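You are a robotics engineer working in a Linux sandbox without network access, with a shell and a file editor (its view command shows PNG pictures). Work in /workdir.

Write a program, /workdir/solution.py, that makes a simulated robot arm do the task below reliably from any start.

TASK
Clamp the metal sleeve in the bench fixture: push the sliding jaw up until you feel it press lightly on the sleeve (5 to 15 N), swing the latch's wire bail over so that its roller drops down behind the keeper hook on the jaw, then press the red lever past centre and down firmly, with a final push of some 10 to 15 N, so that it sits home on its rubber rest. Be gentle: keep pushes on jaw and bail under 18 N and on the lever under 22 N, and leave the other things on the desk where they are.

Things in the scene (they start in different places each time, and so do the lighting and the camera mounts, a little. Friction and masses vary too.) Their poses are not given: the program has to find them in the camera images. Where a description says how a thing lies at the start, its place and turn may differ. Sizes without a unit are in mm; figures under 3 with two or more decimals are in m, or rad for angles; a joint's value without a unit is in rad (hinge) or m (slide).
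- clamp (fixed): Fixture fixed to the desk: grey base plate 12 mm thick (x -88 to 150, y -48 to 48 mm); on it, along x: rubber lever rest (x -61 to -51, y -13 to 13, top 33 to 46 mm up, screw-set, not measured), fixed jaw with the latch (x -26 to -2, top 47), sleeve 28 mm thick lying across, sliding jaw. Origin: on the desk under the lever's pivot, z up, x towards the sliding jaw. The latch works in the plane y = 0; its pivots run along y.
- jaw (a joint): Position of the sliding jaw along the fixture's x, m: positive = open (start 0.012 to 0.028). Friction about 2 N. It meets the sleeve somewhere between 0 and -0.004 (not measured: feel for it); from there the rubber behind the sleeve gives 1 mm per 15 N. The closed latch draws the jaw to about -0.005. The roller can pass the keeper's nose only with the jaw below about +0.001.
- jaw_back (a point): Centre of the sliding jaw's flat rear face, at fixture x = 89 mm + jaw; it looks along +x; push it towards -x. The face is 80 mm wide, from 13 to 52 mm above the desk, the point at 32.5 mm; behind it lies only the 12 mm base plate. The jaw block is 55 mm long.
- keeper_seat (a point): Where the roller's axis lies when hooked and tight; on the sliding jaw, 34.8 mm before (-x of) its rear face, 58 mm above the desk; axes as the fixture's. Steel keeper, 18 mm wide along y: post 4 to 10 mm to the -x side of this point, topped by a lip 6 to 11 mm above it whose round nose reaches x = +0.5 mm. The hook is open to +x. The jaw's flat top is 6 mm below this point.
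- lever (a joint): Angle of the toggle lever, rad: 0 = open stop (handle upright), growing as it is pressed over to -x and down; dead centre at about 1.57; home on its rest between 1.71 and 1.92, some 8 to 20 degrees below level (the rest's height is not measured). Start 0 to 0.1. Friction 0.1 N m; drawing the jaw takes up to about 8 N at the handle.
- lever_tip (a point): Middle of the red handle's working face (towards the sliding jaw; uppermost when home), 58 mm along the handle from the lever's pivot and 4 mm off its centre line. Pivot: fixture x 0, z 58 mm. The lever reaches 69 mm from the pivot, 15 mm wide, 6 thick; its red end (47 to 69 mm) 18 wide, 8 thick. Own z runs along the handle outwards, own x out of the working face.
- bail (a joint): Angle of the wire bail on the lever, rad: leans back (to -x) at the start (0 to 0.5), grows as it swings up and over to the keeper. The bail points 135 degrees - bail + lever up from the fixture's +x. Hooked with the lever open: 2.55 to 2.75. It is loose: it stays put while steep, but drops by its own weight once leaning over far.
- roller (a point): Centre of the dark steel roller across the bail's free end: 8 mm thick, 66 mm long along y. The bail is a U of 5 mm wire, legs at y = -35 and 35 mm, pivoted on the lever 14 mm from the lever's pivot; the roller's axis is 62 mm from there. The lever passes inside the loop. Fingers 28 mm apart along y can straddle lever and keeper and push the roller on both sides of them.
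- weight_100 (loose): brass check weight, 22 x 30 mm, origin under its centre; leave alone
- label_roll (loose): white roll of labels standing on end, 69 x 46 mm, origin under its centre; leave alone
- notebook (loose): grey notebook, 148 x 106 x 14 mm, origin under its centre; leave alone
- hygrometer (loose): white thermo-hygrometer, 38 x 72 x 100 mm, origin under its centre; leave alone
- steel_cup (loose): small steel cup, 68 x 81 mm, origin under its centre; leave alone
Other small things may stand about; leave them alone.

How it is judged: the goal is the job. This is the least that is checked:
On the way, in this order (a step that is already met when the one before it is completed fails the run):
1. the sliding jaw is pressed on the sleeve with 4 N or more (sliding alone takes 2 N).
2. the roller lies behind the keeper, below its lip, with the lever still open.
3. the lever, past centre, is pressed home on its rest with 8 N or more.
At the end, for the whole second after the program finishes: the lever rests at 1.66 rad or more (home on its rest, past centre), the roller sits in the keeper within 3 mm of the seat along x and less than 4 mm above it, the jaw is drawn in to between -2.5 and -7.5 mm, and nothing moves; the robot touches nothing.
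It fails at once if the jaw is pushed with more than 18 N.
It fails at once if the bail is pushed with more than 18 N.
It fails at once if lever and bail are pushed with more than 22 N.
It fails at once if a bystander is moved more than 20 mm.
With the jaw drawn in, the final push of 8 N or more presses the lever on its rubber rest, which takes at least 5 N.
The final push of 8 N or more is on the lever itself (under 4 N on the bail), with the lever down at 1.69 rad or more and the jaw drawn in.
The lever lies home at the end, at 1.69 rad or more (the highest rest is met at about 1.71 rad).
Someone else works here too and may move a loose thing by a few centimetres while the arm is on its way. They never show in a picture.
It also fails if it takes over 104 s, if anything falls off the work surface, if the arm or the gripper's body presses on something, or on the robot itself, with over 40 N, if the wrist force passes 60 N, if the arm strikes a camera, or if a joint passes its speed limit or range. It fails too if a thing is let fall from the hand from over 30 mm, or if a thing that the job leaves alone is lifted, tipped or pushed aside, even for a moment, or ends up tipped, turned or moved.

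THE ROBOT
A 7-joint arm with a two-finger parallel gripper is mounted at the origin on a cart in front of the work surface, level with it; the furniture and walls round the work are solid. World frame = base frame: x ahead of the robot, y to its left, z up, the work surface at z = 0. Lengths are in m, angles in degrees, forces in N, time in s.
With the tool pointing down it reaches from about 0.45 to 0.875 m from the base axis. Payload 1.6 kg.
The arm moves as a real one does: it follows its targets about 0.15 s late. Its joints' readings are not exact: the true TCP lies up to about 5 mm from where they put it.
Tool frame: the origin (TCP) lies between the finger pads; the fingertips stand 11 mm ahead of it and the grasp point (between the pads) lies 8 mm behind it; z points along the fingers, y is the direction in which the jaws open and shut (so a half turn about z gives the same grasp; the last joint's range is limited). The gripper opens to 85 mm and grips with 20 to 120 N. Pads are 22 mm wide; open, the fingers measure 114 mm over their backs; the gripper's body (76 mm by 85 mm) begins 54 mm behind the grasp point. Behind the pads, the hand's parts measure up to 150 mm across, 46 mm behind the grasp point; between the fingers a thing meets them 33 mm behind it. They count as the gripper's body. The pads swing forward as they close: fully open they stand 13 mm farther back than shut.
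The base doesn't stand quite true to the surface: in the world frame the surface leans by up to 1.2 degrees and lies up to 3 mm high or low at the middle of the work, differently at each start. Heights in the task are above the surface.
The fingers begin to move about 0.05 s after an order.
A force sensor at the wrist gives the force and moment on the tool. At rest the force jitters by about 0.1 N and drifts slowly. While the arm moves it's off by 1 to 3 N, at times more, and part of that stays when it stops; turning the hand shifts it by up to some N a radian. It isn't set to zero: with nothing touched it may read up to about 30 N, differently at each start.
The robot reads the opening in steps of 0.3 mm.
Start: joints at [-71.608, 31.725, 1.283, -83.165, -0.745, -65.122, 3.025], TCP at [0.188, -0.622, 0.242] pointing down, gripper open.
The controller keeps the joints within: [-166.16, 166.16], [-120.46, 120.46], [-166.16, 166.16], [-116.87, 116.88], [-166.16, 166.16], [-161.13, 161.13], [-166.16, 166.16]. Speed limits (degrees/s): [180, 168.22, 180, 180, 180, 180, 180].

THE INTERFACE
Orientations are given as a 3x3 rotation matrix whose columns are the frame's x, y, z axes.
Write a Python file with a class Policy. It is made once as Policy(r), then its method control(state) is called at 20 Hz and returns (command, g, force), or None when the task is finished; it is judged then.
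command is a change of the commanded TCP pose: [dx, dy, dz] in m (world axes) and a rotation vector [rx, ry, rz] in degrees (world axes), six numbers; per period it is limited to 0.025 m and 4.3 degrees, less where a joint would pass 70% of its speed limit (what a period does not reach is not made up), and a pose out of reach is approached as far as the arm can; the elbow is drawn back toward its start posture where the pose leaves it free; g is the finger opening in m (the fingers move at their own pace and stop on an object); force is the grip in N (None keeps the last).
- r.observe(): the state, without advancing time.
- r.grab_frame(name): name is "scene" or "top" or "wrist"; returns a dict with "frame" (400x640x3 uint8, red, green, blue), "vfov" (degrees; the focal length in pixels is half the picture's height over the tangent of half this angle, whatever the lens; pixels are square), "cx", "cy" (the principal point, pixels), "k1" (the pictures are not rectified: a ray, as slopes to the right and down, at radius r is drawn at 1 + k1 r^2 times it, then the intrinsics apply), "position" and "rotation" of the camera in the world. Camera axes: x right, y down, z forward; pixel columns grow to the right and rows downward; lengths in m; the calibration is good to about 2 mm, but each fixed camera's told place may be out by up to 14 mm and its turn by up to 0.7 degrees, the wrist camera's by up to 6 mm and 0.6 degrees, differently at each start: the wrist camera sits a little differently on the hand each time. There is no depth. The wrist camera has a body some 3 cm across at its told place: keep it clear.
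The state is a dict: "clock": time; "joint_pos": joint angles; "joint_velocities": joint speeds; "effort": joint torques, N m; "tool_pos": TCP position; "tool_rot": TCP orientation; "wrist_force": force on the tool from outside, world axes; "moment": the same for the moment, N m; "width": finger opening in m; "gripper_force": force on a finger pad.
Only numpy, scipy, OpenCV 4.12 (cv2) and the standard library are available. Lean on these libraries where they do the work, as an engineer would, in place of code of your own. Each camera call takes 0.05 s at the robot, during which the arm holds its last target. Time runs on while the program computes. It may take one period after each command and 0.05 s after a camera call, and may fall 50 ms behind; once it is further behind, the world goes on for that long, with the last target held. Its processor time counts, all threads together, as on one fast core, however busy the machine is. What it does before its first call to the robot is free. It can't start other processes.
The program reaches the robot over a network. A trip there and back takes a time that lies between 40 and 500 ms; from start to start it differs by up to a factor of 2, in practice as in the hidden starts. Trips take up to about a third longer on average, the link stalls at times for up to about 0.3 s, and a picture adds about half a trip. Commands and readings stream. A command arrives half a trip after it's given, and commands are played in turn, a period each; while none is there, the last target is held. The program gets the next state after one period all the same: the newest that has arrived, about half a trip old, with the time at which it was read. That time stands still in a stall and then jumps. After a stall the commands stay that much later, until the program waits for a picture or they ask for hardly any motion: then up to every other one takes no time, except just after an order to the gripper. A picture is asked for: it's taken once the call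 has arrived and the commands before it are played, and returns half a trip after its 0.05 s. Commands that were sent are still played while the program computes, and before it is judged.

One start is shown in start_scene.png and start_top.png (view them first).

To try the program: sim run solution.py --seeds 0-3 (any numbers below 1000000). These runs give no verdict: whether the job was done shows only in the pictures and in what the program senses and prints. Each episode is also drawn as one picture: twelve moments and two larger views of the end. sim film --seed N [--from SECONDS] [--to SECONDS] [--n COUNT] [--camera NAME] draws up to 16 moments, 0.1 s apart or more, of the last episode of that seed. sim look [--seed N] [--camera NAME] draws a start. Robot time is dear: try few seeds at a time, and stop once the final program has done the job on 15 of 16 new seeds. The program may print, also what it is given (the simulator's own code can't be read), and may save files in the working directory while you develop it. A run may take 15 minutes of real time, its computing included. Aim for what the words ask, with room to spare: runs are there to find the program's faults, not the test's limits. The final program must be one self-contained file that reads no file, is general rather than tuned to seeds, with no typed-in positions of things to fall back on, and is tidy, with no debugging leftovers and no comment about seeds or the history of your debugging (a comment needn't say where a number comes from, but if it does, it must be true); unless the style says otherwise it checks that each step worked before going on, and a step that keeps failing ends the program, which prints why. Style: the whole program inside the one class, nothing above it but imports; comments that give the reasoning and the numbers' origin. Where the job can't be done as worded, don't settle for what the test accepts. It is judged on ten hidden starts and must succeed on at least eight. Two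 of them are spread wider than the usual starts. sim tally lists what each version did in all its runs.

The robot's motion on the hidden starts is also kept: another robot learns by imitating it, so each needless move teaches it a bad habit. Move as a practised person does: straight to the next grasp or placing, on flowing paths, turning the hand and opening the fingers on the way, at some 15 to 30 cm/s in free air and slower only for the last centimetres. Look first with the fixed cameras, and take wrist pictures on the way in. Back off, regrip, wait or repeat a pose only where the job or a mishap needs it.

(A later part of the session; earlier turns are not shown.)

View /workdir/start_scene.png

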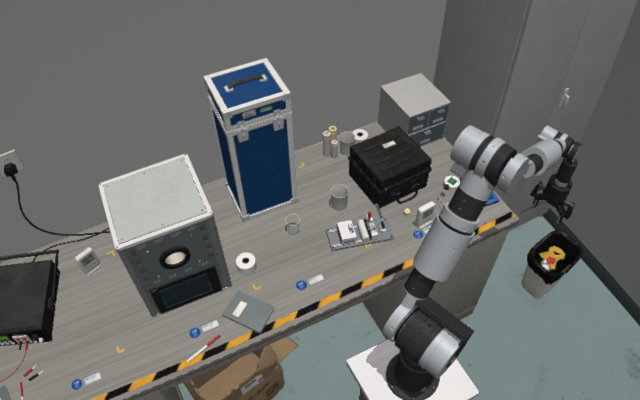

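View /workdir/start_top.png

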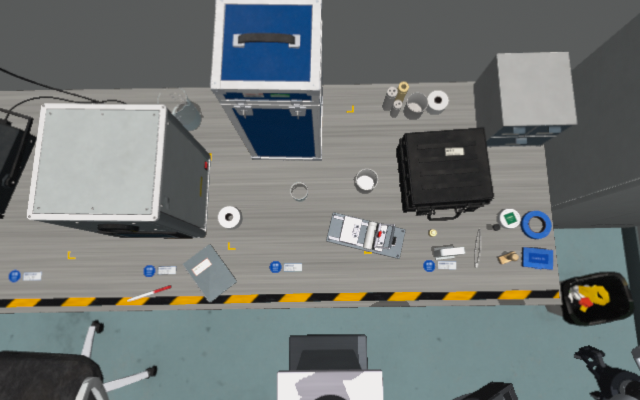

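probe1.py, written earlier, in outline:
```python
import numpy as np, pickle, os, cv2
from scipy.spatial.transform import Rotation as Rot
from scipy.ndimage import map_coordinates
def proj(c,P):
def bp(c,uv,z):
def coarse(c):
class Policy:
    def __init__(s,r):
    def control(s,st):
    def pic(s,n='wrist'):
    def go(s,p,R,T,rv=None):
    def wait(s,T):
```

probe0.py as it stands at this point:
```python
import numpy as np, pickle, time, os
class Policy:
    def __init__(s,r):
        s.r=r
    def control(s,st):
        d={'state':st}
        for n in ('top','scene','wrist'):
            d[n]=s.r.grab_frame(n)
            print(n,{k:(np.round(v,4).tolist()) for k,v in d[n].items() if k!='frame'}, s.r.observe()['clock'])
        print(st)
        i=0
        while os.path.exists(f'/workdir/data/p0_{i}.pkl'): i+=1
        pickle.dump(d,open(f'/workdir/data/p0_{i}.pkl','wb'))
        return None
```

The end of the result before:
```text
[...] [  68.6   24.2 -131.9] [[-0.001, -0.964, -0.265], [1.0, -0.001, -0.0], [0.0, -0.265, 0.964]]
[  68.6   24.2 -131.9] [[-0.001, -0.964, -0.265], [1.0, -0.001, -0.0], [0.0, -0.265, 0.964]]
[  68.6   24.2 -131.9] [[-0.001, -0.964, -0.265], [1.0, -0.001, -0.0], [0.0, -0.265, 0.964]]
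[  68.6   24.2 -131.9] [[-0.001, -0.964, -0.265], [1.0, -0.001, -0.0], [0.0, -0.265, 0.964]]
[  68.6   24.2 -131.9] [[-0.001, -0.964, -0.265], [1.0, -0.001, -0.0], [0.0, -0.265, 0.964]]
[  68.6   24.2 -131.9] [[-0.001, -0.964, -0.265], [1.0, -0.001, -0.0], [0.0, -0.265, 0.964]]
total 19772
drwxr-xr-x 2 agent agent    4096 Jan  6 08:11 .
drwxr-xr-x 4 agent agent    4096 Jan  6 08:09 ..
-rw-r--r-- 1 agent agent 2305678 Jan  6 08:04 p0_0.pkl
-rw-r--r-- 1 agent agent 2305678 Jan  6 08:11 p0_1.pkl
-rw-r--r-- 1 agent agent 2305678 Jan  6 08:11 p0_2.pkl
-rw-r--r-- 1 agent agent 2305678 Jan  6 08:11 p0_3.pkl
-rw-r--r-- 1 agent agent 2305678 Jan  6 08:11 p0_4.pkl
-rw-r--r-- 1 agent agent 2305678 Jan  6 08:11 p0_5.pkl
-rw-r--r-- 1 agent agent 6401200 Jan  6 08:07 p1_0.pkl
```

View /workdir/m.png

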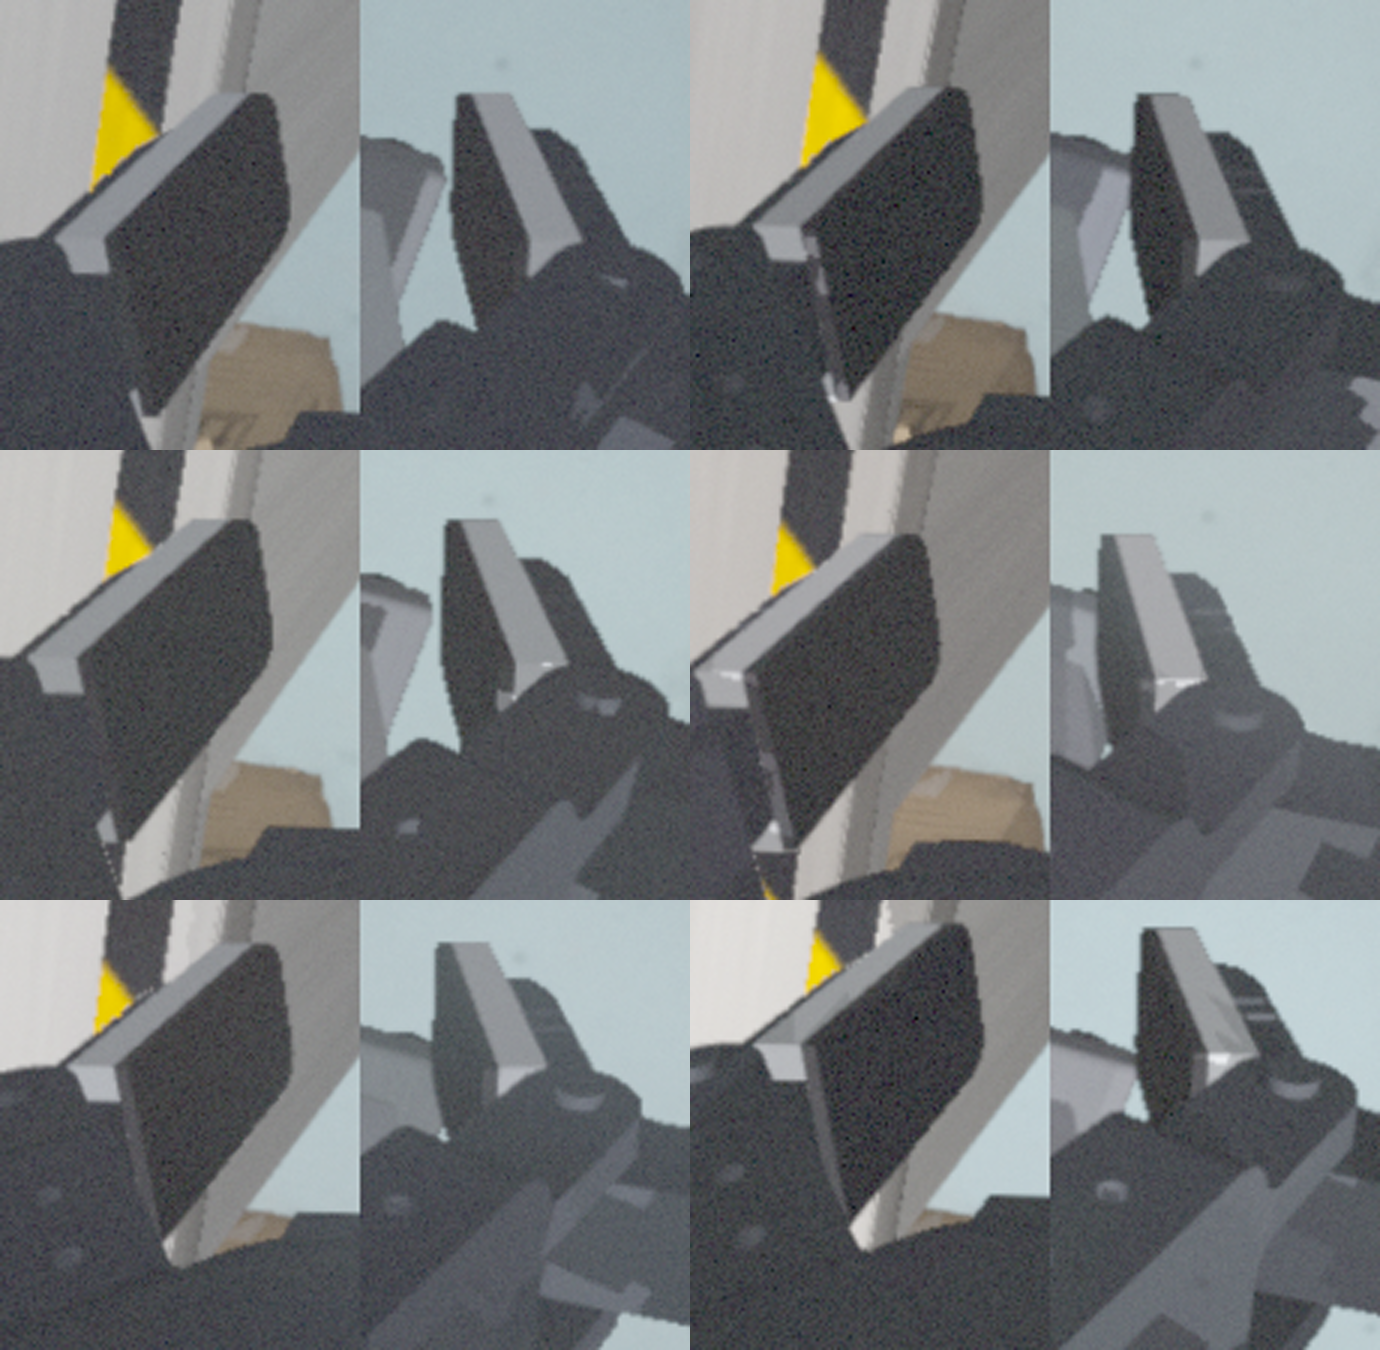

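```bash
cd /workdir; cat > fing.py <<'E'
import cv2,numpy as np,pickle,time
from probe1 import proj
from scipy.optimize import least_squares
from scipy.ndimage import map_coordinates
from scipy.spatial.transform import Rotation as Rot
np.set_printoptions(suppress=True,precision=2,linewidth=150)
def edges(h=42.6,t=-2,hw=11,th=1.4):
    # a, b, direction towards the dark side
    return [((-8,-h,t),(8,-h,t),(0,0,-1)),((-8,h,t),(8,h,t),(0,0,-1)),
      ((hw,-h-th,t-4),(hw,-h-th,t-32),(0,1,0)),((hw,h+th,t-4),(hw,h+th,t-32),(0,-1,0)),
      ((-hw,-h,t-4),(-hw,-h,t-25),(1,0,0)),((hw,h+2,t),(hw,h+5.5,t),(0,0,-1))]
ims=[];OB=[];CS=[]
for i in range(6):
    d=pickle.load(open(f'data/p0_{i}.pkl','rb'));c=dict(d['wrist']);R=d['state']['tool_rot']
    c['position']=np.array([68.6,24.2,-131.9]);c['rotation']=R.T@c['rotation']
    g=cv2.GaussianBlur(np.log(c['frame'].mean(2)+10),(0,0),.8)
    u=np.linspace(0,1,10)[:,None]
    P=np.vstack([np.array(a)*(1-u)+np.array(b)*u for a,b,n in edges()]);N=np.repeat([n for *_,n in edges()],10,0);T=np.repeat([np.subtract(b,a) for a,b,n in edges()],10,0)
    t=proj(c,P+.01*T)-proj(c,P);n=t[:,::-1]*[1,-1];n/=np.linalg.norm(n,axis=1)[:,None];n*=np.sign((n*(proj(c,P+.1*N)-proj(c,P))).sum(1))[:,None]
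    S=lambda uv:map_coordinates(g,[uv[...,1],uv[...,0]],order=1)
    G=np.stack(np.meshgrid(*[np.arange(-8,8.1,.8)]*3),-1).reshape(-1,1,3)
    uv=proj(c,P-G);sc=np.clip(S(uv-1.5*n)-S(uv+1.5*n),-.5,.5).mean(1);e=G[sc.argmax(),0]
    uv=proj(c,P-e);s=np.arange(-3,3.01,.05)[:,None,None];q=uv+s*n
    L=cv2.GaussianBlur(c['frame'].mean(2),(0,0),.7);S2=lambda uv:map_coordinates(L,[uv[...,1],uv[...,0]],order=3)
    dd=S2(q-.7*n)-S2(q+.7*n);q=q[dd.argmax(0),np.arange(len(P))]
    r=least_squares(lambda e:((proj(c,P-e)-q)*n).sum(1),e,loss='soft_l1',f_scale=.3)
    print(i,sc.max().round(2),e,r.x,np.median(r.fun.reshape(-1,10),1));OB.append((c,q,n))
    im=cv2.resize((255*(c['frame'][:,:,::-1]/255)**.6).astype(np.uint8),None,fx=3,fy=3)
    for a in proj(c,P-r.x): cv2.circle(im,tuple((a*3+1).round().astype(int)),1,(0,255,0))
    ims.append(np.hstack([im[705:1155,210:570],im[705:1155,1035:1365]]))
cv2.imwrite('m.png',np.vstack([np.hstack(ims[i:i+2]) for i in range(0,6,2)]))
def res(x):
    P=np.vstack([np.array(a)*(1-u)+np.array(b)*u for a,b,n in edges(42.6,-2,x[0],x[1])]);o=[]
    for i,(c,q,n) in enumerate(OB):
        c=dict(c);e=x[2+6*i:8+6*i];c['rotation']=Rot.from_rotvec(e[3:],degrees=True).as_matrix()@c['rotation']
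        o+=[((proj(c,P-e[:3])-q)*n).sum(1)/.25,e[3:]/.4]
    return np.concatenate(o)
r=least_squares(res,np.r_[11,1.4,np.zeros(36)],loss='soft_l1');print(r.x[:2],r.x[2:].reshape(6,6),np.sqrt(np.diag(np.linalg.inv(r.jac.T@r.jac)))[:8],r.fun.std())
E
python3 fing.py
```

View /workdir/m.png

```text
0 0.46 [ 2.4 -3.2  4.8] [ 1.7  -3.32  4.16] [ 0.42  0.79  0.15  0.45 -0.22 -2.4 ]
1 0.42 [ 3.2 -1.6  2.4] [ 2.57 -1.98  1.28] [ 0.78 -0.01  0.18 -0.01 -0.58 -3.43]
2 0.47 [-1.6 -1.6  5.6] [-2.05 -1.55  4.6 ] [ 0.53  0.29  0.13  0.23 -0.33 -2.77]
3 0.42 [0.8 2.4 4. ] [0.82 2.75 2.78] [ 0.5   0.32  0.2   0.21 -0.23 -2.78]
4 0.45 [-2.4 -1.6 -1.6] [-2.61 -1.4  -2.56] [ 0.53  0.42  0.19  0.3  -0.17 -2.46]
5 0.43 [-5.6 -2.4 -0.8] [-6.06 -2.69 -0.61] [ 0.87 -0.18  0.18 -0.06 -0.61 -3.51]
[10.86  1.88] [[ 2.04 -5.34  2.78 -0.48  0.34 -0.83]
 [ 3.71 -2.32  1.11  0.31 -0.03 -0.81]
 [-1.3  -2.61  3.89 -0.11  0.11 -0.74]
 [ 1.56  2.07  2.15  0.03  0.13 -0.66]
 [-2.36 -2.18 -3.5  -0.07  0.3  -0.6 ]
 [-4.95 -2.91 -0.86  0.33 -0.02 -0.86]] [0.03 0.04 0.38 0.35 0.3  0.11 0.19 0.09] 0.8890204380574673
```

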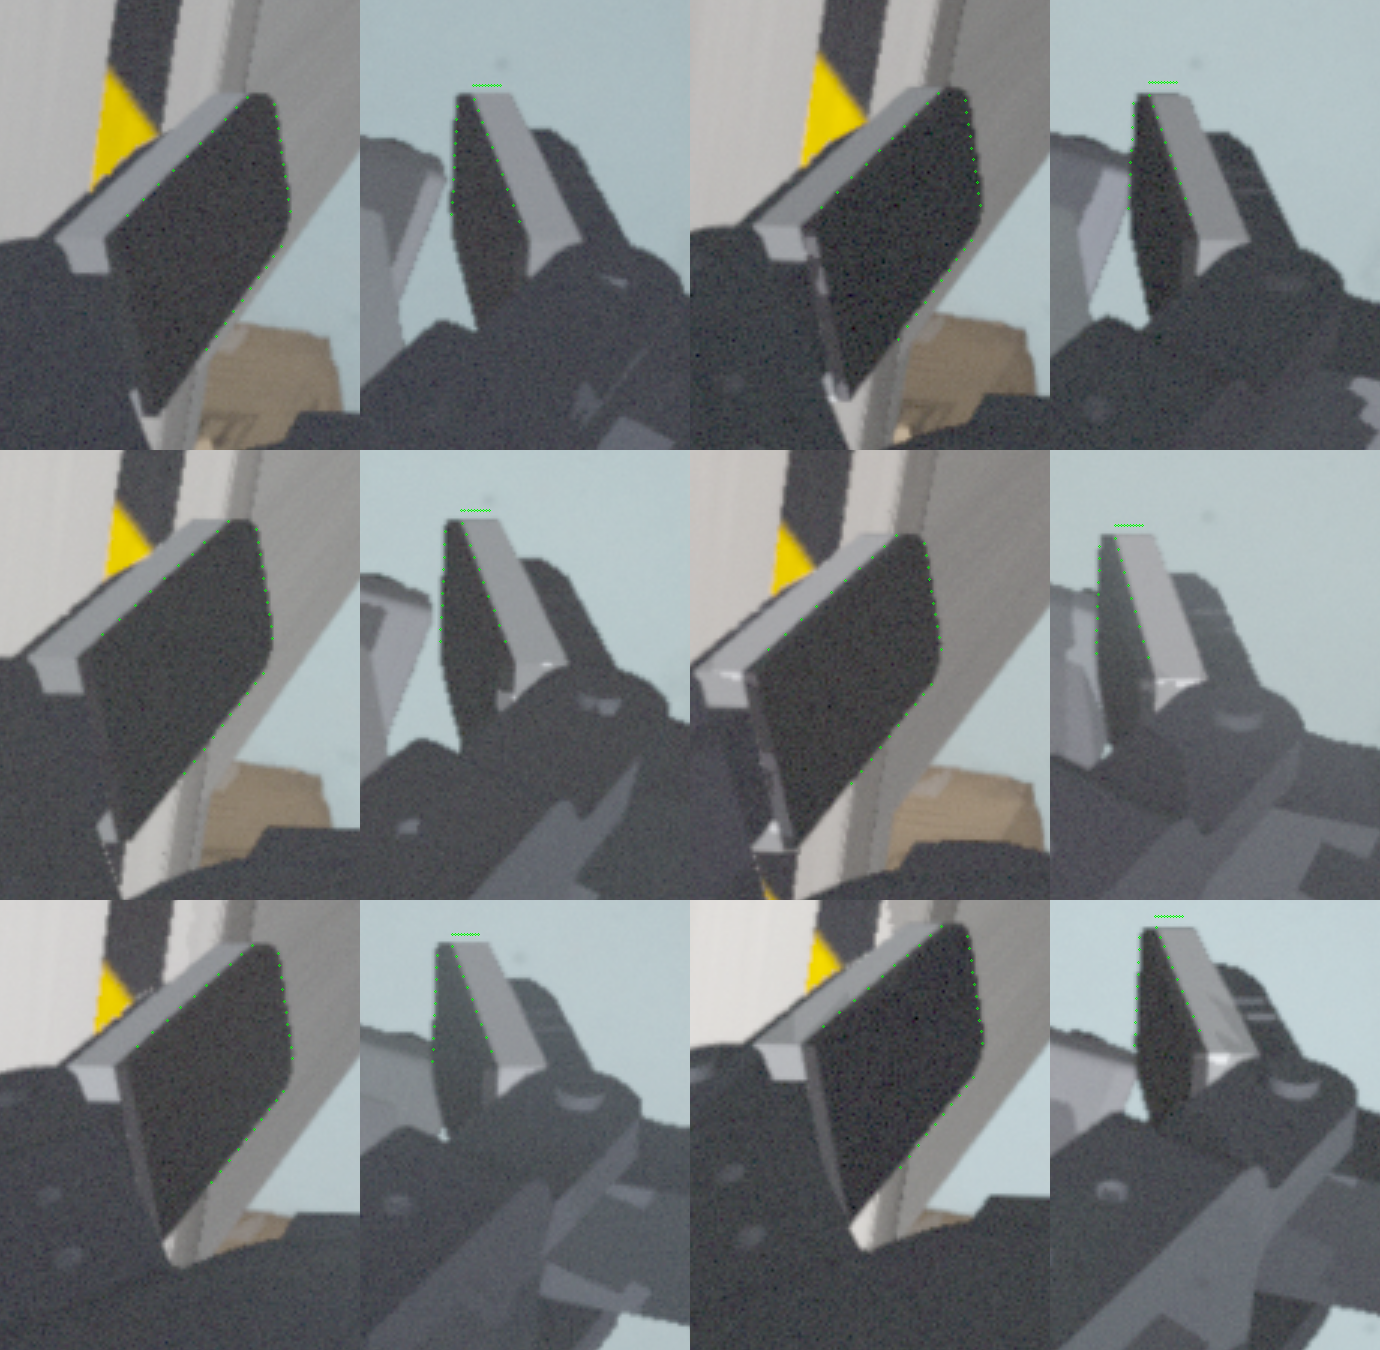

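```bash
cd /workdir; sed -i 's/def edges(h=42.6,t=-2,hw=11,th=1.4)/def edges(h=42.6,t=-2,hw=11,th=1.4,dl=1.2)/; s/((hw,h+2,t),(hw,h+5.5,t)/((hw-dl,h+2,t),(hw-dl,h+5.5,t)/; s/((-8,-h,t),(8,-h,t),(0,0,-1)),((-8,h,t),(8,h,t)/((-7,-h,t),(7,-h,t),(0,0,-1)),((-7,h,t),(7,h,t)/; s/edges(42.6,-2,x\[0\],x\[1\])/edges(42.6,-2,x[0],x[1],x[-1])/; s/np.zeros(36)\]/np.zeros(36),1.2]/; s/r.x\[2:\].reshape(6,6)/r.x[-1],r.x[2:-1].reshape(6,6)/' fing.py; python3 fing.py
```

```text
0 0.47 [ 1.6 -3.2  4. ] [ 1.65 -3.28  3.79] [ 0.11  0.64  0.    0.46 -0.2  -0.18]
1 0.49 [ 3.2 -1.6 -0. ] [ 2.53 -1.99  0.76] [ 0.94 -0.18  0.2  -0.08 -0.54 -1.34]
2 0.48 [-1.6 -1.6  3.2] [-2.06 -1.54  4.27] [ 0.25  0.14  0.1   0.13 -0.29 -0.29]
3 0.44 [0.8 3.2 2.4] [0.79 2.74 2.5 ] [ 0.19  0.28  0.06  0.28 -0.09 -0.36]
4 0.47 [-2.4 -1.6 -3.2] [-2.65 -1.4  -2.93] [ 0.1   0.41  0.03  0.19 -0.06 -0.15]
5 0.49 [-5.6 -2.4 -0.8] [-6.07 -2.7  -0.75] [ 0.78 -0.27  0.17 -0.08 -0.6  -0.87]
[10.94  1.37] 1.6814560141864887 [[ 1.08 -4.94  2.66 -0.67  0.26 -0.16]
 [ 2.62 -1.97  0.43  0.21 -0.01 -0.28]
 [-2.55 -1.88  3.68 -0.18  0.15  0.05]
 [ 0.16  2.16  1.65 -0.26  0.25 -0.01]
 [-3.36 -1.79 -3.65 -0.25  0.23  0.13]
 [-6.19 -2.52 -1.1   0.17  0.01 -0.13]] [0.03 0.09 0.41 0.34 0.29 0.11 0.18 0.14] 0.7221223798068984
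```

```bash
cd /workdir; cat > solution.py <<'E'
import cv2
import numpy as np
from scipy.interpolate import BSpline
from scipy.ndimage import map_coordinates
from scipy.optimize import least_squares
from scipy.spatial import cKDTree
from scipy.spatial.transform import Rotation


class Policy:
    DT = 0.05
    PIVOT = np.array([0.0, 0.0, 58.0])
    CRANK, BAIL, ROLLER = 14.0, 62.0, 4.0
    JAW_BACK = 89.0
    PLATE_SCREWS = np.array([[-80, -40, 16], [142, 40, 16], [-80, 40, 16], [142, -40, 16.0]])
    KEEPER_SCREWS = np.array([[44, -15, 57.3], [44, 15, 57.3]])
    PAD, TIP = 11.0, 11.0
    STRADDLE = 0.028
    HAND = np.diag([-1.0, 1.0, -1.0])
    X, Y, Z = np.eye(3)

    class Failed(Exception):
        pass

    def __init__(self, r):
        self.r = r
        self.steps = self.job()

    def control(self, state):
        self.state = state
        try:
            return next(self.steps), self.opening, 20.0
        except StopIteration:
            return None
        except self.Failed as why:
            print("Stopped:", why)
            return None

    def job(self):
        self.pos, self.rot = 1e3 * self.state["tool_pos"], self.state["tool_rot"]
        self.opening = 0.085
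        self.find_roughly()
        self.calibrate_wrist_camera()
        yield from self.approach()
        yield from self.close_jaw()
        yield from self.swing_bail()
        yield from self.press_lever()

    def approach(self):
        view = np.array([35.0, 0.0, 195.0])
        end = self.to_world(view + self.TIP * self.Z)
        middle = (self.pos + end) / 2
        middle[:2] *= np.linalg.norm(self.pos[:2]) / np.linalg.norm(middle[:2])
        yield from self.follow(self.curve(self.tip(), self.to_fixture(middle), view), 300)
        yield from self.hold(0.15)
        self.find_exactly()

    def close_jaw(self):
        self.opening = self.STRADDLE
        behind = self.JAW_BACK + self.PAD + self.jaw
        near = self.JAW_BACK + self.PAD + 3
        way = self.curve(self.tip(), (behind + 14, 0, 130), (behind + 14, 0, 30), (behind + 3, 0, 30))
        slide = np.linspace(way[-1], (near, 0, 30), 20)[1:]
        yield from self.follow(np.vstack([way, slide]), np.r_[np.full(len(way) - 1, 250), np.full(20, 35)])
        yield from self.hold(0.5)
        yield from self.feel(-self.X, 8, 12)

    def swing_bail(self):
        offset = np.array([-self.PAD - self.ROLLER, 0, -9])
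        start = self.roller(self.bail + 0.05) + offset
        way = self.curve(self.tip(), self.tip() + (10, 0, 10), (100, 0, 110), (10, 0, 160), (start[0] - 20, 0, 160), start + (-12, 0, -3), start)
        arc = self.roller(np.linspace(self.bail + 0.05, np.radians(25), 60))[1:] + offset
        yield from self.follow(np.vstack([way, arc]), np.r_[np.full(len(way) - 1, 250), np.full(60, 40)])
        yield from self.hold(0.3)
        self.picture("wrist")
        yield from self.follow(self.curve(self.tip(), (60, 0, 95), (70, 0, 95)), 100)
        yield from self.hold(0.3)
        self.picture("wrist")

    def press_lever(self):
        self.opening = 0.0
        angle = np.linspace(self.lever - 0.05, np.pi / 2, 60)
        arc = self.on_lever(angle, np.interp(angle, [1.0, np.pi / 2], [60, 68]), 4) + self.PAD * self.X
        way = self.curve(self.tip(), (40, 0, 118), arc[0])
        yield from self.follow(np.vstack([way, arc[1:], arc[-1] + (-5, 0, -3)]), np.r_[np.full(len(way) - 1, 100), np.full(61, 40)])
        yield from self.hold(0.5)
        yield from self.feel(-self.Z, 10, 22)
        yield from self.follow(self.curve(self.tip(), (-55, 0, 110), (50, 0, 160)), 200)
        yield from self.hold(0.3)
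        self.picture("wrist")

    def feel(self, direction, goal, reach):
        d = self.axes @ direction
        zero = self.state["wrist_force"]
        start = self.pos
        while (zero - self.state["wrist_force"]) @ d < goal:
            if (self.pos - start) @ d > reach:
                raise self.Failed("no contact")
            yield self.go(self.pos + 0.075 * d)
        yield from self.hold(1.0)

    # motion
    def to_world(self, p):
        return self.origin + np.asarray(p) @ self.axes.T

    def to_fixture(self, p):
        return (p - self.origin) @ self.axes

    def tip(self):
        return self.to_fixture(self.pos + self.TIP * self.rot[:, 2])

    def go(self, pos, rot=None):
        rot = self.rot if rot is None else rot
        turn = Rotation.from_matrix(rot @ self.rot.T).as_rotvec(degrees=True)
        command = np.r_[(pos - self.pos) / 1e3, turn]
        self.pos, self.rot = pos, rot
        return command

    def hold(self, seconds):
        for _ in range(round(seconds / self.DT)):
            yield np.zeros(6)

    @staticmethod
    def curve(*corners):
        k = min(3, len(corners) - 1)
        knots = np.r_[[0] * k, np.linspace(0, 1, len(corners) - k + 1), [1] * k]
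        return BSpline(knots, np.array(corners, float), k)(np.linspace(0, 1, 120))

    def follow(self, path, speed):
        accel = 700.0
        step = np.diff(path, axis=0)
        ds = np.maximum(np.linalg.norm(step, axis=1), 1e-6)
        s = np.r_[0, np.cumsum(ds)]
        bend = np.linalg.norm(np.diff(step / ds[:, None], axis=0), axis=1) / ds[1:]
        v2 = np.minimum(np.square(speed, dtype=float), np.r_[0, np.maximum(accel / (bend + 1e-9), 400), 0])
        v2 = np.minimum.accumulate(v2 - 2 * accel * s) + 2 * accel * s
        v2 = np.minimum.accumulate((v2 + 2 * accel * s)[::-1])[::-1] - 2 * accel * s
        v = np.sqrt(np.maximum(v2, 1e-6))
        t = np.r_[0, np.cumsum(2 * ds / (v[1:] + v[:-1]))]
        rot = self.rot
        turn = Rotation.from_matrix(self.axes @ self.HAND @ rot.T).as_rotvec()
        for now in np.linspace(0, t[-1], int(np.ceil(t[-1] / self.DT)) + 1)[1:]:
            tip = self.to_world([np.interp(now, t, p) for p in path.T])
            turned = Rotation.from_rotvec(turn * np.interp(now, t, s) / s[-1]).as_matrix() @ rot
            yield self.go(tip - self.TIP * turned[:, 2], turned)

    # model
    def on_lever(self, angle, along, out=0.0):
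        sin, cos = np.sin(angle), np.cos(angle)
        return self.PIVOT + np.stack([out * cos - along * sin, 0 * sin, along * cos + out * sin], -1)

    def roller(self, bail):
        return self.on_lever(self.lever, self.CRANK) + self.BAIL * np.stack([np.cos(bail), 0 * bail, np.sin(bail)], -1)

    # vision
    def picture(self, name):
        shot = self.r.grab_frame(name)
        return self.prepare(shot)

    @staticmethod
    def prepare(shot):
        grey = shot["frame"].astype(np.float32).mean(axis=2)
        return dict(shot, grey=grey, log=np.log(grey + 10), position=1e3 * np.asarray(shot["position"]),
                    rotation=np.asarray(shot["rotation"]), centre=np.array([shot["cx"], shot["cy"]]),
                    focal=len(grey) / 2 / np.tan(np.radians(shot["vfov"]) / 2))

    @staticmethod
    def project(cam, points):
        ray = (points - cam["position"]) @ cam["rotation"]
        slope = ray[..., :2] / ray[..., 2:]
        return cam["centre"] + cam["focal"] * slope * (1 + cam["k1"] * (slope ** 2).sum(-1, keepdims=True))

    @staticmethod
    def back_project(cam, pixels, height):
        drawn = (np.reshape(pixels, (-1, 1, 2)) - cam["centre"]) / cam["focal"]
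        slope = cv2.undistortPoints(drawn, np.eye(3), np.array([cam["k1"], 0, 0, 0]))[:, 0]
        ray = np.c_[slope, np.ones(len(slope))] @ cam["rotation"].T
        return cam["position"] + ray * (height - cam["position"][2]) / ray[:, 2:]

    @staticmethod
    def sample(image, pixels):
        return map_coordinates(image, [pixels[..., 1], pixels[..., 0]], order=1, mode="nearest")

    @staticmethod
    def red(cam):
        rgb = cam["frame"].astype(np.int16)
        other = np.maximum(rgb[..., 1], rgb[..., 2])
        return ((rgb[..., 0] > other + 35) & (rgb[..., 0] > 1.8 * other)).astype(np.uint8)

    @staticmethod
    def remount(cam, mount):
        return dict(cam, position=cam["position"] + cam["rotation"] @ mount[:3],
                    rotation=cam["rotation"] @ Rotation.from_rotvec(mount[3:], degrees=True).as_matrix())

    def find_roughly(self):
        cam = self.picture("top")
        blobs = cv2.connectedComponentsWithStats(self.red(cam))[3][1:]
        if not len(blobs):
            raise self.Failed("no red lever in the top picture")
        origins = self.back_project(cam, blobs, 122.0) * (1, 1, 0)
        turns = Rotation.from_euler("z", np.arange(0, 360, 2.0)[:, None], degrees=True).as_matrix()

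        def shade(points):
            world = origins[:, None, None] + np.array(points) @ turns.transpose(0, 2, 1)
            return self.sample(cam["log"], self.project(cam, world))

        bright = shade([(x, y, 52) for x in (70, 90, 100) for y in (-32, -24, 24, 32)] + [(20, y, 40) for y in (-30, -15, 15, 30)])
        dark = shade([(-53, y, 40) for y in (-7, 0, 7)])
        plate = shade([(x, y, 12) for x in (-74, 134) for y in (-18, 0, 18)])
        score = bright.mean(-1) - bright.std(-1) - dark.mean(-1) - plate.std(-1)
        blob, turn = np.unravel_index(score.argmax(), score.shape)
        self.axes = turns[turn]
        self.origin = origins[blob] + 3 * self.axes[:, 0]
        print("rough", self.origin.round(), turn * 2, np.sort(score.max(1))[::-1][:3].round(2))

    def calibrate_wrist_camera(self):
        cam = self.picture("wrist")
        cam.update(position=(cam["position"] - self.pos) @ self.rot, rotation=self.rot.T @ cam["rotation"])
        edges = np.array([[(-7, -42.6, -2), (7, -42.6, -2), -self.Z], [(-7, 42.6, -2), (7, 42.6, -2), -self.Z],
                          [(11, -44, -6), (11, -44, -34), self.Y], [(11, 44, -6), (11, 44, -34), -self.Y],
                          [(-11, -42.6, -6), (-11, -42.6, -27), self.X], [(9.4, 44.6, -2), (9.4, 48, -2), -self.Z]])
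        points = np.linspace(edges[:, 0], edges[:, 1], 10)
        pixels = self.project(cam, points)
        normal = (pixels[-1] - pixels[0])[:, ::-1] * (1, -1)
        inward = self.project(cam, points[0] + edges[:, 2]) - pixels[0]
        normal *= (np.sign((normal * inward).sum(1)) / np.linalg.norm(normal, axis=1))[:, None]
        shifts = np.mgrid[-8:8.1:1, -8:8.1:1, -8:8.1:1].reshape(3, -1).T
        tried = self.project(cam, points[::3] - shifts[:, None, None])
        log = cv2.GaussianBlur(cam["log"], (0, 0), 1.0)
        score = np.clip(self.sample(log, tried - 2 * normal) - self.sample(log, tried + 2 * normal), -0.5, 0.5).mean((1, 2))
        shift = shifts[score.argmax()]
        pixels = self.project(cam, points - shift)
        across = np.arange(-3, 3.01, 0.1)[:, None, None]
        line = pixels + across[..., None] * normal
        grey = cv2.GaussianBlur(cam["grey"], (0, 0), 0.7)
        fall = np.maximum(self.sample(grey, line - 0.7 * normal) - self.sample(grey, line + 0.7 * normal), 1e-3) ** 4
        found = pixels + ((fall * across).sum(0) / fall.sum(0))[..., None] * normal

        def misfit(mount):
            off = ((self.project(self.remount(cam, mount), points) - found) * normal).sum(-1)
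            return np.r_[off.ravel() / 0.4, mount[3:] / 0.3]

        fit = least_squares(misfit, np.r_[shift @ cam["rotation"], 0, 0, 0], loss="soft_l1")
        self.mount = fit.x
        print("mount", fit.x.round(2), score.max().round(2), fit.fun.std().round(2))

    def spots(self, cam):
        blob = cv2.GaussianBlur(cam["log"], (0, 0), 3.0) - cv2.GaussianBlur(cam["log"], (0, 0), 1.3)
        peak = (blob == cv2.dilate(blob, np.ones((5, 5)))) & (blob > 0.13)
        v, u = np.argwhere(peak[1:-1, 1:-1]).T + 1
        mid, left, right, up, down = blob[v, u], blob[v, u - 1], blob[v, u + 1], blob[v - 1, u], blob[v + 1, u]
        return blob, np.c_[u + (right - left) / (4 * mid - 2 * left - 2 * right + 1e-9),
                           v + (down - up) / (4 * mid - 2 * up - 2 * down + 1e-9)]

    def wrist_view(self):
        cam = self.remount(self.picture("wrist"), self.mount)
        return cam

    def in_fixture(self, cam):
        return dict(cam, position=self.to_fixture(cam["position"]), rotation=self.axes.T @ cam["rotation"])

    def find_exactly(self):
        world_cam = self.wrist_view()
        cam = self.in_fixture(world_cam)
        blob, spots = self.spots(cam)
        flat = self.back_project(cam, spots, self.PLATE_SCREWS[0, 2])[:, :2]
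        tree = cKDTree(flat)
        ends = [tree.query_ball_point(screw[:2], 60) for screw in self.PLATE_SCREWS[:2]]
        i, j = (k.ravel().astype(int) for k in np.meshgrid(*ends))
        seen, model = flat @ (1, 1j), self.PLATE_SCREWS[:, :2] @ (1, 1j)
        scale = (seen[j] - seen[i]) / (model[1] - model[0])
        corners = seen[i, None] + scale[:, None] * (model - model[0])
        miss, index = tree.query(np.stack([corners.real, corners.imag], -1))
        score = self.sample(blob, spots)[index].sum(1) - 0.1 * miss.sum(1) - 10 * (abs(abs(scale) - 1) > 0.06)
        pixels = spots[index[score.argmax()]]

        def placed(q):
            return self.to_world(q[:3]), Rotation.from_euler("xyz", q[3:6], degrees=True).as_matrix()

        yaw = Rotation.from_matrix(self.axes).as_euler("xyz", degrees=True)[2]

        def misfit(q, pixels):
            origin, axes = placed(q)
            points = np.vstack([self.PLATE_SCREWS, self.KEEPER_SCREWS + q[6] * self.X])[:len(pixels)]
            return np.r_[(self.project(world_cam, origin + points @ axes.T) - pixels).ravel() / 0.25, q[3:5] / 0.8]

        q = least_squares(misfit, [0, 0, 0, 0, 0, yaw, 20], args=(pixels,)).x
        origin, axes = placed(q)
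        jaws = np.arange(-8, 36, 0.5)
        keeper = self.project(world_cam, origin + (self.KEEPER_SCREWS + jaws[:, None, None] * self.X) @ axes.T)
        best = self.sample(blob, keeper).min(1).argmax()
        pixels = np.vstack([pixels, spots[cKDTree(spots).query(keeper[best])[1]]])
        fit = least_squares(misfit, np.r_[q[:6], jaws[best]], args=(pixels,))
        self.origin, self.axes = placed(fit.x)
        self.jaw = fit.x[6]
        cam = self.in_fixture(world_cam)
        self.lever = self.lever_angle(cam, np.arange(-0.1, 0.4, 0.01))
        angles = np.radians(np.arange(90, 146, 0.5))
        contrast = self.roller_contrast(cam, self.roller(angles))
        self.bail = angles[contrast.argmax()]
        print("exact", self.origin.round(1), fit.x.round(2), (fit.fun[:-2] * .25).round(2), len(spots), "lever", self.lever, "bail", np.degrees(self.bail), contrast.max())

    def lever_angle(self, cam, angles):
        red = cv2.GaussianBlur(self.red(cam).astype(np.float32), (0, 0), 2)
        points = np.stack([self.on_lever(angles, along, out) for along in (48, 58, 68) for out in (-4, 4)], 1)
        return angles[self.sample(red, self.project(cam, points)).mean(1).argmax()]

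    def roller_contrast(self, cam, centres):
        side = np.cross(centres - cam["position"], self.Y)
        side /= np.linalg.norm(side, axis=1, keepdims=True)
        axis = centres[:, None] + np.linspace(-30, 30, 21)[:, None] * self.Y

        def shade(offset):
            return self.sample(cam["log"], self.project(cam, axis + offset * side[:, None]))

        return sum(np.clip(shade(5.2 * s) - shade(2.8 * s), -0.5, 0.5).mean(1) for s in (-1, 1)) / 2
E
cat > devtail.py <<'E'


import pickle, os
_P = Policy
class Policy(_P):
    def __init__(s, r):
        super().__init__(r); s._log=[]; s._pics=[]
    def picture(s, name):
        shot = s.r.grab_frame(name); s._pics.append((name, shot, len(s._log)))
        return s.prepare(shot)
    def control(s, st):
        try:
            out = super().control(st)
        except Exception:
            import traceback; print(traceback.format_exc()); out=None
        g=s.steps; names=[]
        while g is not None and hasattr(g,'gi_code'): names.append(g.gi_code.co_name); g=g.gi_yieldfrom
        s._log.append((st, s.pos.copy(), s.rot.copy(), '/'.join(names[1:])))
        if out is None:
            i=0
            while os.path.exists(f'/workdir/data/r_{i}.pkl'): i+=1
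            print('log', i)
            pickle.dump(dict(log=s._log, pics=s._pics, **{k:getattr(s,k,None) for k in ('origin','axes','mount','jaw','lever','bail')}), open(f'/workdir/data/r_{i}.pkl','wb'))
        return out
E
cat > off.py <<'E'
import pickle,numpy as np,time
from solution import Policy
np.set_printoptions(suppress=True,linewidth=170)
class R:
    def grab_frame(s,n): return s.d[n]
r=R()
for i in range(6):
    r.d=pickle.load(open(f'data/p0_{i}.pkl','rb'));p=Policy(r);p.pos=r.d['state']['tool_pos']*1e3;p.rot=r.d['state']['tool_rot']
    t=time.time();p.find_roughly();t1=time.time();p.calibrate_wrist_camera();print(t1-t,time.time()-t1)
    if i==0:
        r.d['wrist']=pickle.load(open('data/p1_0.pkl','rb'))[1][2];t=time.time();p.find_exactly();print(time.time()-t)
E
python3 off.py
```

```text
rough [507. -50.   0.] 66 [1.23 1.06 0.98]
mount [-4.12 -1.9   2.49  0.25  0.38  0.04] 0.48 0.61
0.015646934509277344 0.03289937973022461
exact [495.8 -52.9  -2.2] [-7.34  8.81 -2.19  0.75 -0.27 67.56 25.27] [ 0.02 -0.08 -0.25  0.09  0.03 -0.01  0.2   0.02  0.21  0.53 -0.22 -0.54] 262 lever -5.551115123125783e-17 bail 114.00000000000001 0.47411466
0.026329994201660156
rough [491.  31.   0.] 72 [1.35 0.98 0.95]
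mount [-1.4  -1.83 -0.42  0.39 -0.31 -0.17] 0.5 0.64
0.009525775909423828 0.03158688545227051
rough [520. -10.   0.] 94 [1.31 1.06 0.83]
mount [-1.88  0.89  4.37 -0.05  0.16 -0.01] 0.49 0.42
0.010098934173583984 0.0322415828704834
rough [ 351. -700.    0.] 348 [1.22 1.08 0.98]
mount [ 2.07 -1.19  1.65  0.06  0.28 -0.03] 0.46 0.4
0.01110076904296875 0.03336286544799805
rough [ 342. -712.    0.] 348 [1.32 1.24 1.2 ]
mount [-1.72  3.68 -2.6   0.08  0.17  0.09] 0.47 0.64
0.009079694747924805 0.030733108520507812
rough [ 342. -714.    0.] 350 [1.36 0.99 0.57]
mount [-2.67  5.76  0.53 -0.14 -0.06 -0.24] 0.49 0.47
0.011410713195800781 0.03296971321105957
```

```bash
cd /workdir; mkdir -p tops; for s in $(seq 100 139); do f=$(sim look --seed $s --camera top | sed 's/picture: //'); mv $f tops/$s.png; done
python3 - <<'E'
import re
s=open('solution.py').read()
a=s.index('        bright = shade(');b=s.index('        blob, turn =')
s=s[:a]+'''        def brighter(light, dark):
            return np.clip(shade(light) - shade(dark), -0.3, 0.3).mean(-1)

        sides = [(x, y) for x in (66, 78, 90, 100) for y in (-1, 1)]
        jaw = brighter([(x, 34 * y, 52) for x, y in sides], [(x, 56 * y, 0) for x, y in sides])
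        sleeve = brighter([(20, 32 * y, 40) for y in (-1, 1)], [(20, 56 * y, 0) for y in (-1, 1)])
        rest = brighter([(-74, -8, 12), (-74, 8, 12), (-56, -26, 12), (-56, 26, 12)], [(-53, y, 40) for y in (-6, 6, -6, 6)])
        around = [(u, v) for u in (-5, 5) for v in (-5, 5)]
        screws = brighter([p + (u, v, 0) for p in self.PLATE_SCREWS for u, v in around], np.repeat(self.PLATE_SCREWS, 4, 0))
        score = jaw + sleeve + rest + screws
'''+s[b:]
open('solution.py','w').write(s)
E
cat > offtop.py <<'E'
import pickle,numpy as np,cv2,glob
from solution import Policy
class R:
    def grab_frame(s,n): return s.d
r=R();ims=[]
for f in sorted(glob.glob('tops/*.png')):
    r.d=dict(pickle.load(open('data/p0_0.pkl','rb'))['top'],frame=cv2.imread(f)[:,:,::-1]);p=Policy(r);print(f,end=' ')
    try:p.find_roughly()
    except Exception as e: print(e);continue
    im=cv2.resize(cv2.imread(f),None,fx=2,fy=2);c=p.prepare(r.d)
    cv2.polylines(im,[(p.project(c,p.to_world([(-92,-52,12),(154,-52,12),(154,52,12),(-92,52,12)]))*2+.5).round().astype(np.int32)],True,(0,255,0))
    ims.append(im[380:590,480:800])
cv2.imwrite('m.png',np.vstack([np.hstack(ims[i:i+5]) for i in range(0,40,5)]))
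E
python3 offtop.py
```

View /workdir/m.png

```text
tops/100.png rough [503. 134.   0.] 70 [0.92 0.6  0.35]
tops/101.png rough [547. -32.   0.] 92 [0.94 0.61 0.27]
tops/102.png rough [534.  29.   0.] 82 [0.94 0.47 0.33]
tops/103.png rough [507.  62.   0.] 106 [0.95 0.49 0.46]
tops/104.png rough [655.  -8.   0.] 74 [1.   0.62 0.35]
tops/105.png rough [610.  51.   0.] 92 [1.02 0.6  0.31]
tops/106.png rough [581. -31.   0.] 84 [0.99 0.54 0.44]
tops/107.png rough [624. -35.   0.] 102 [1.12 0.46 0.37]
tops/108.png rough [607.  89.   0.] 82 [1.14 0.63 0.37]
tops/109.png rough [507. 101.   0.] 78 [0.83 0.54 0.28]
tops/110.png rough [515.  51.   0.] 88 [0.8  0.54 0.31]
tops/111.png rough [457. -12.   0.] 98 [1.17 0.53 0.29]
tops/112.png rough [533. -18.   0.] 68 [0.93 0.57 0.29]
tops/113.png rough [ 461. -150.    0.] 92 [0.91 0.49 0.27]
tops/114.png rough [591. -68.   0.] 98 [1.12 0.57 0.42]
tops/115.png rough [591. -73.   0.] 104 [1.15 0.52 0.43]
tops/116.png rough [567. 116.   0.] 108 [0.88 0.44 0.31]
tops/117.png rough [ 514. -143.    0.] 80 [0.72 0.51 0.28]
tops/118.png rough [596.  73.   0.] 76 [0.99 0.64 0.27]
tops/119.png rough [538.  66.   0.] 76 [0.99 0.52 0.33]
tops/120.png rough [623. -48.   0.] 98 [0.96 0.56 0.44]
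tops/121.png rough [555.  43.   0.] 94 [1.   0.64 0.28]
tops/122.png rough [644.  57.   0.] 78 [0.99 0.58 0.26]
tops/123.png rough [ 571. -190.    0.] 74 [1.01 0.68 0.36]
tops/124.png rough [622.  62.   0.] 102 [1.08 0.48 0.34]
tops/125.png rough [654. -24.   0.] 74 [0.91 0.42 0.4 ]
tops/126.png rough [557. 116.   0.] 112 [0.83 0.54 0.28]
tops/127.png rough [521.  24.   0.] 108 [1.09 0.46 0.27]
tops/128.png rough [553. -87.   0.] 92 [0.8  0.62 0.31]
tops/129.png rough [528. -43.   0.] 106 [0.92 0.55 0.29]
tops/130.png rough [ 570. -148.    0.] 86 [0.92 0.59 0.33]
tops/131.png rough [509.  57.   0.] 72 [0.99 0.63 0.35]
tops/132.png rough [511.  63.   0.] 100 [0.85 0.62 0.28]
tops/133.png rough [514. -66.   0.] 94 [0.74 0.49 0.33]
tops/134.png rough [672. -21.   0.] 104 [1.11 0.48 0.32]
tops/135.png rough [582. -16.   0.] 110 [0.94 0.59 0.31]
tops/136.png rough [451.  25.   0.] 82 [1.01 0.56 0.36]
tops/137.png rough [518. -52.   0.] 96 [0.94 0.56 0.32]
tops/138.png rough [503. 121.   0.] 110 [0.95 0.43 0.38]
tops/139.png rough [491.  -4.   0.] 68 [0.9  0.54 0.3 ]
```

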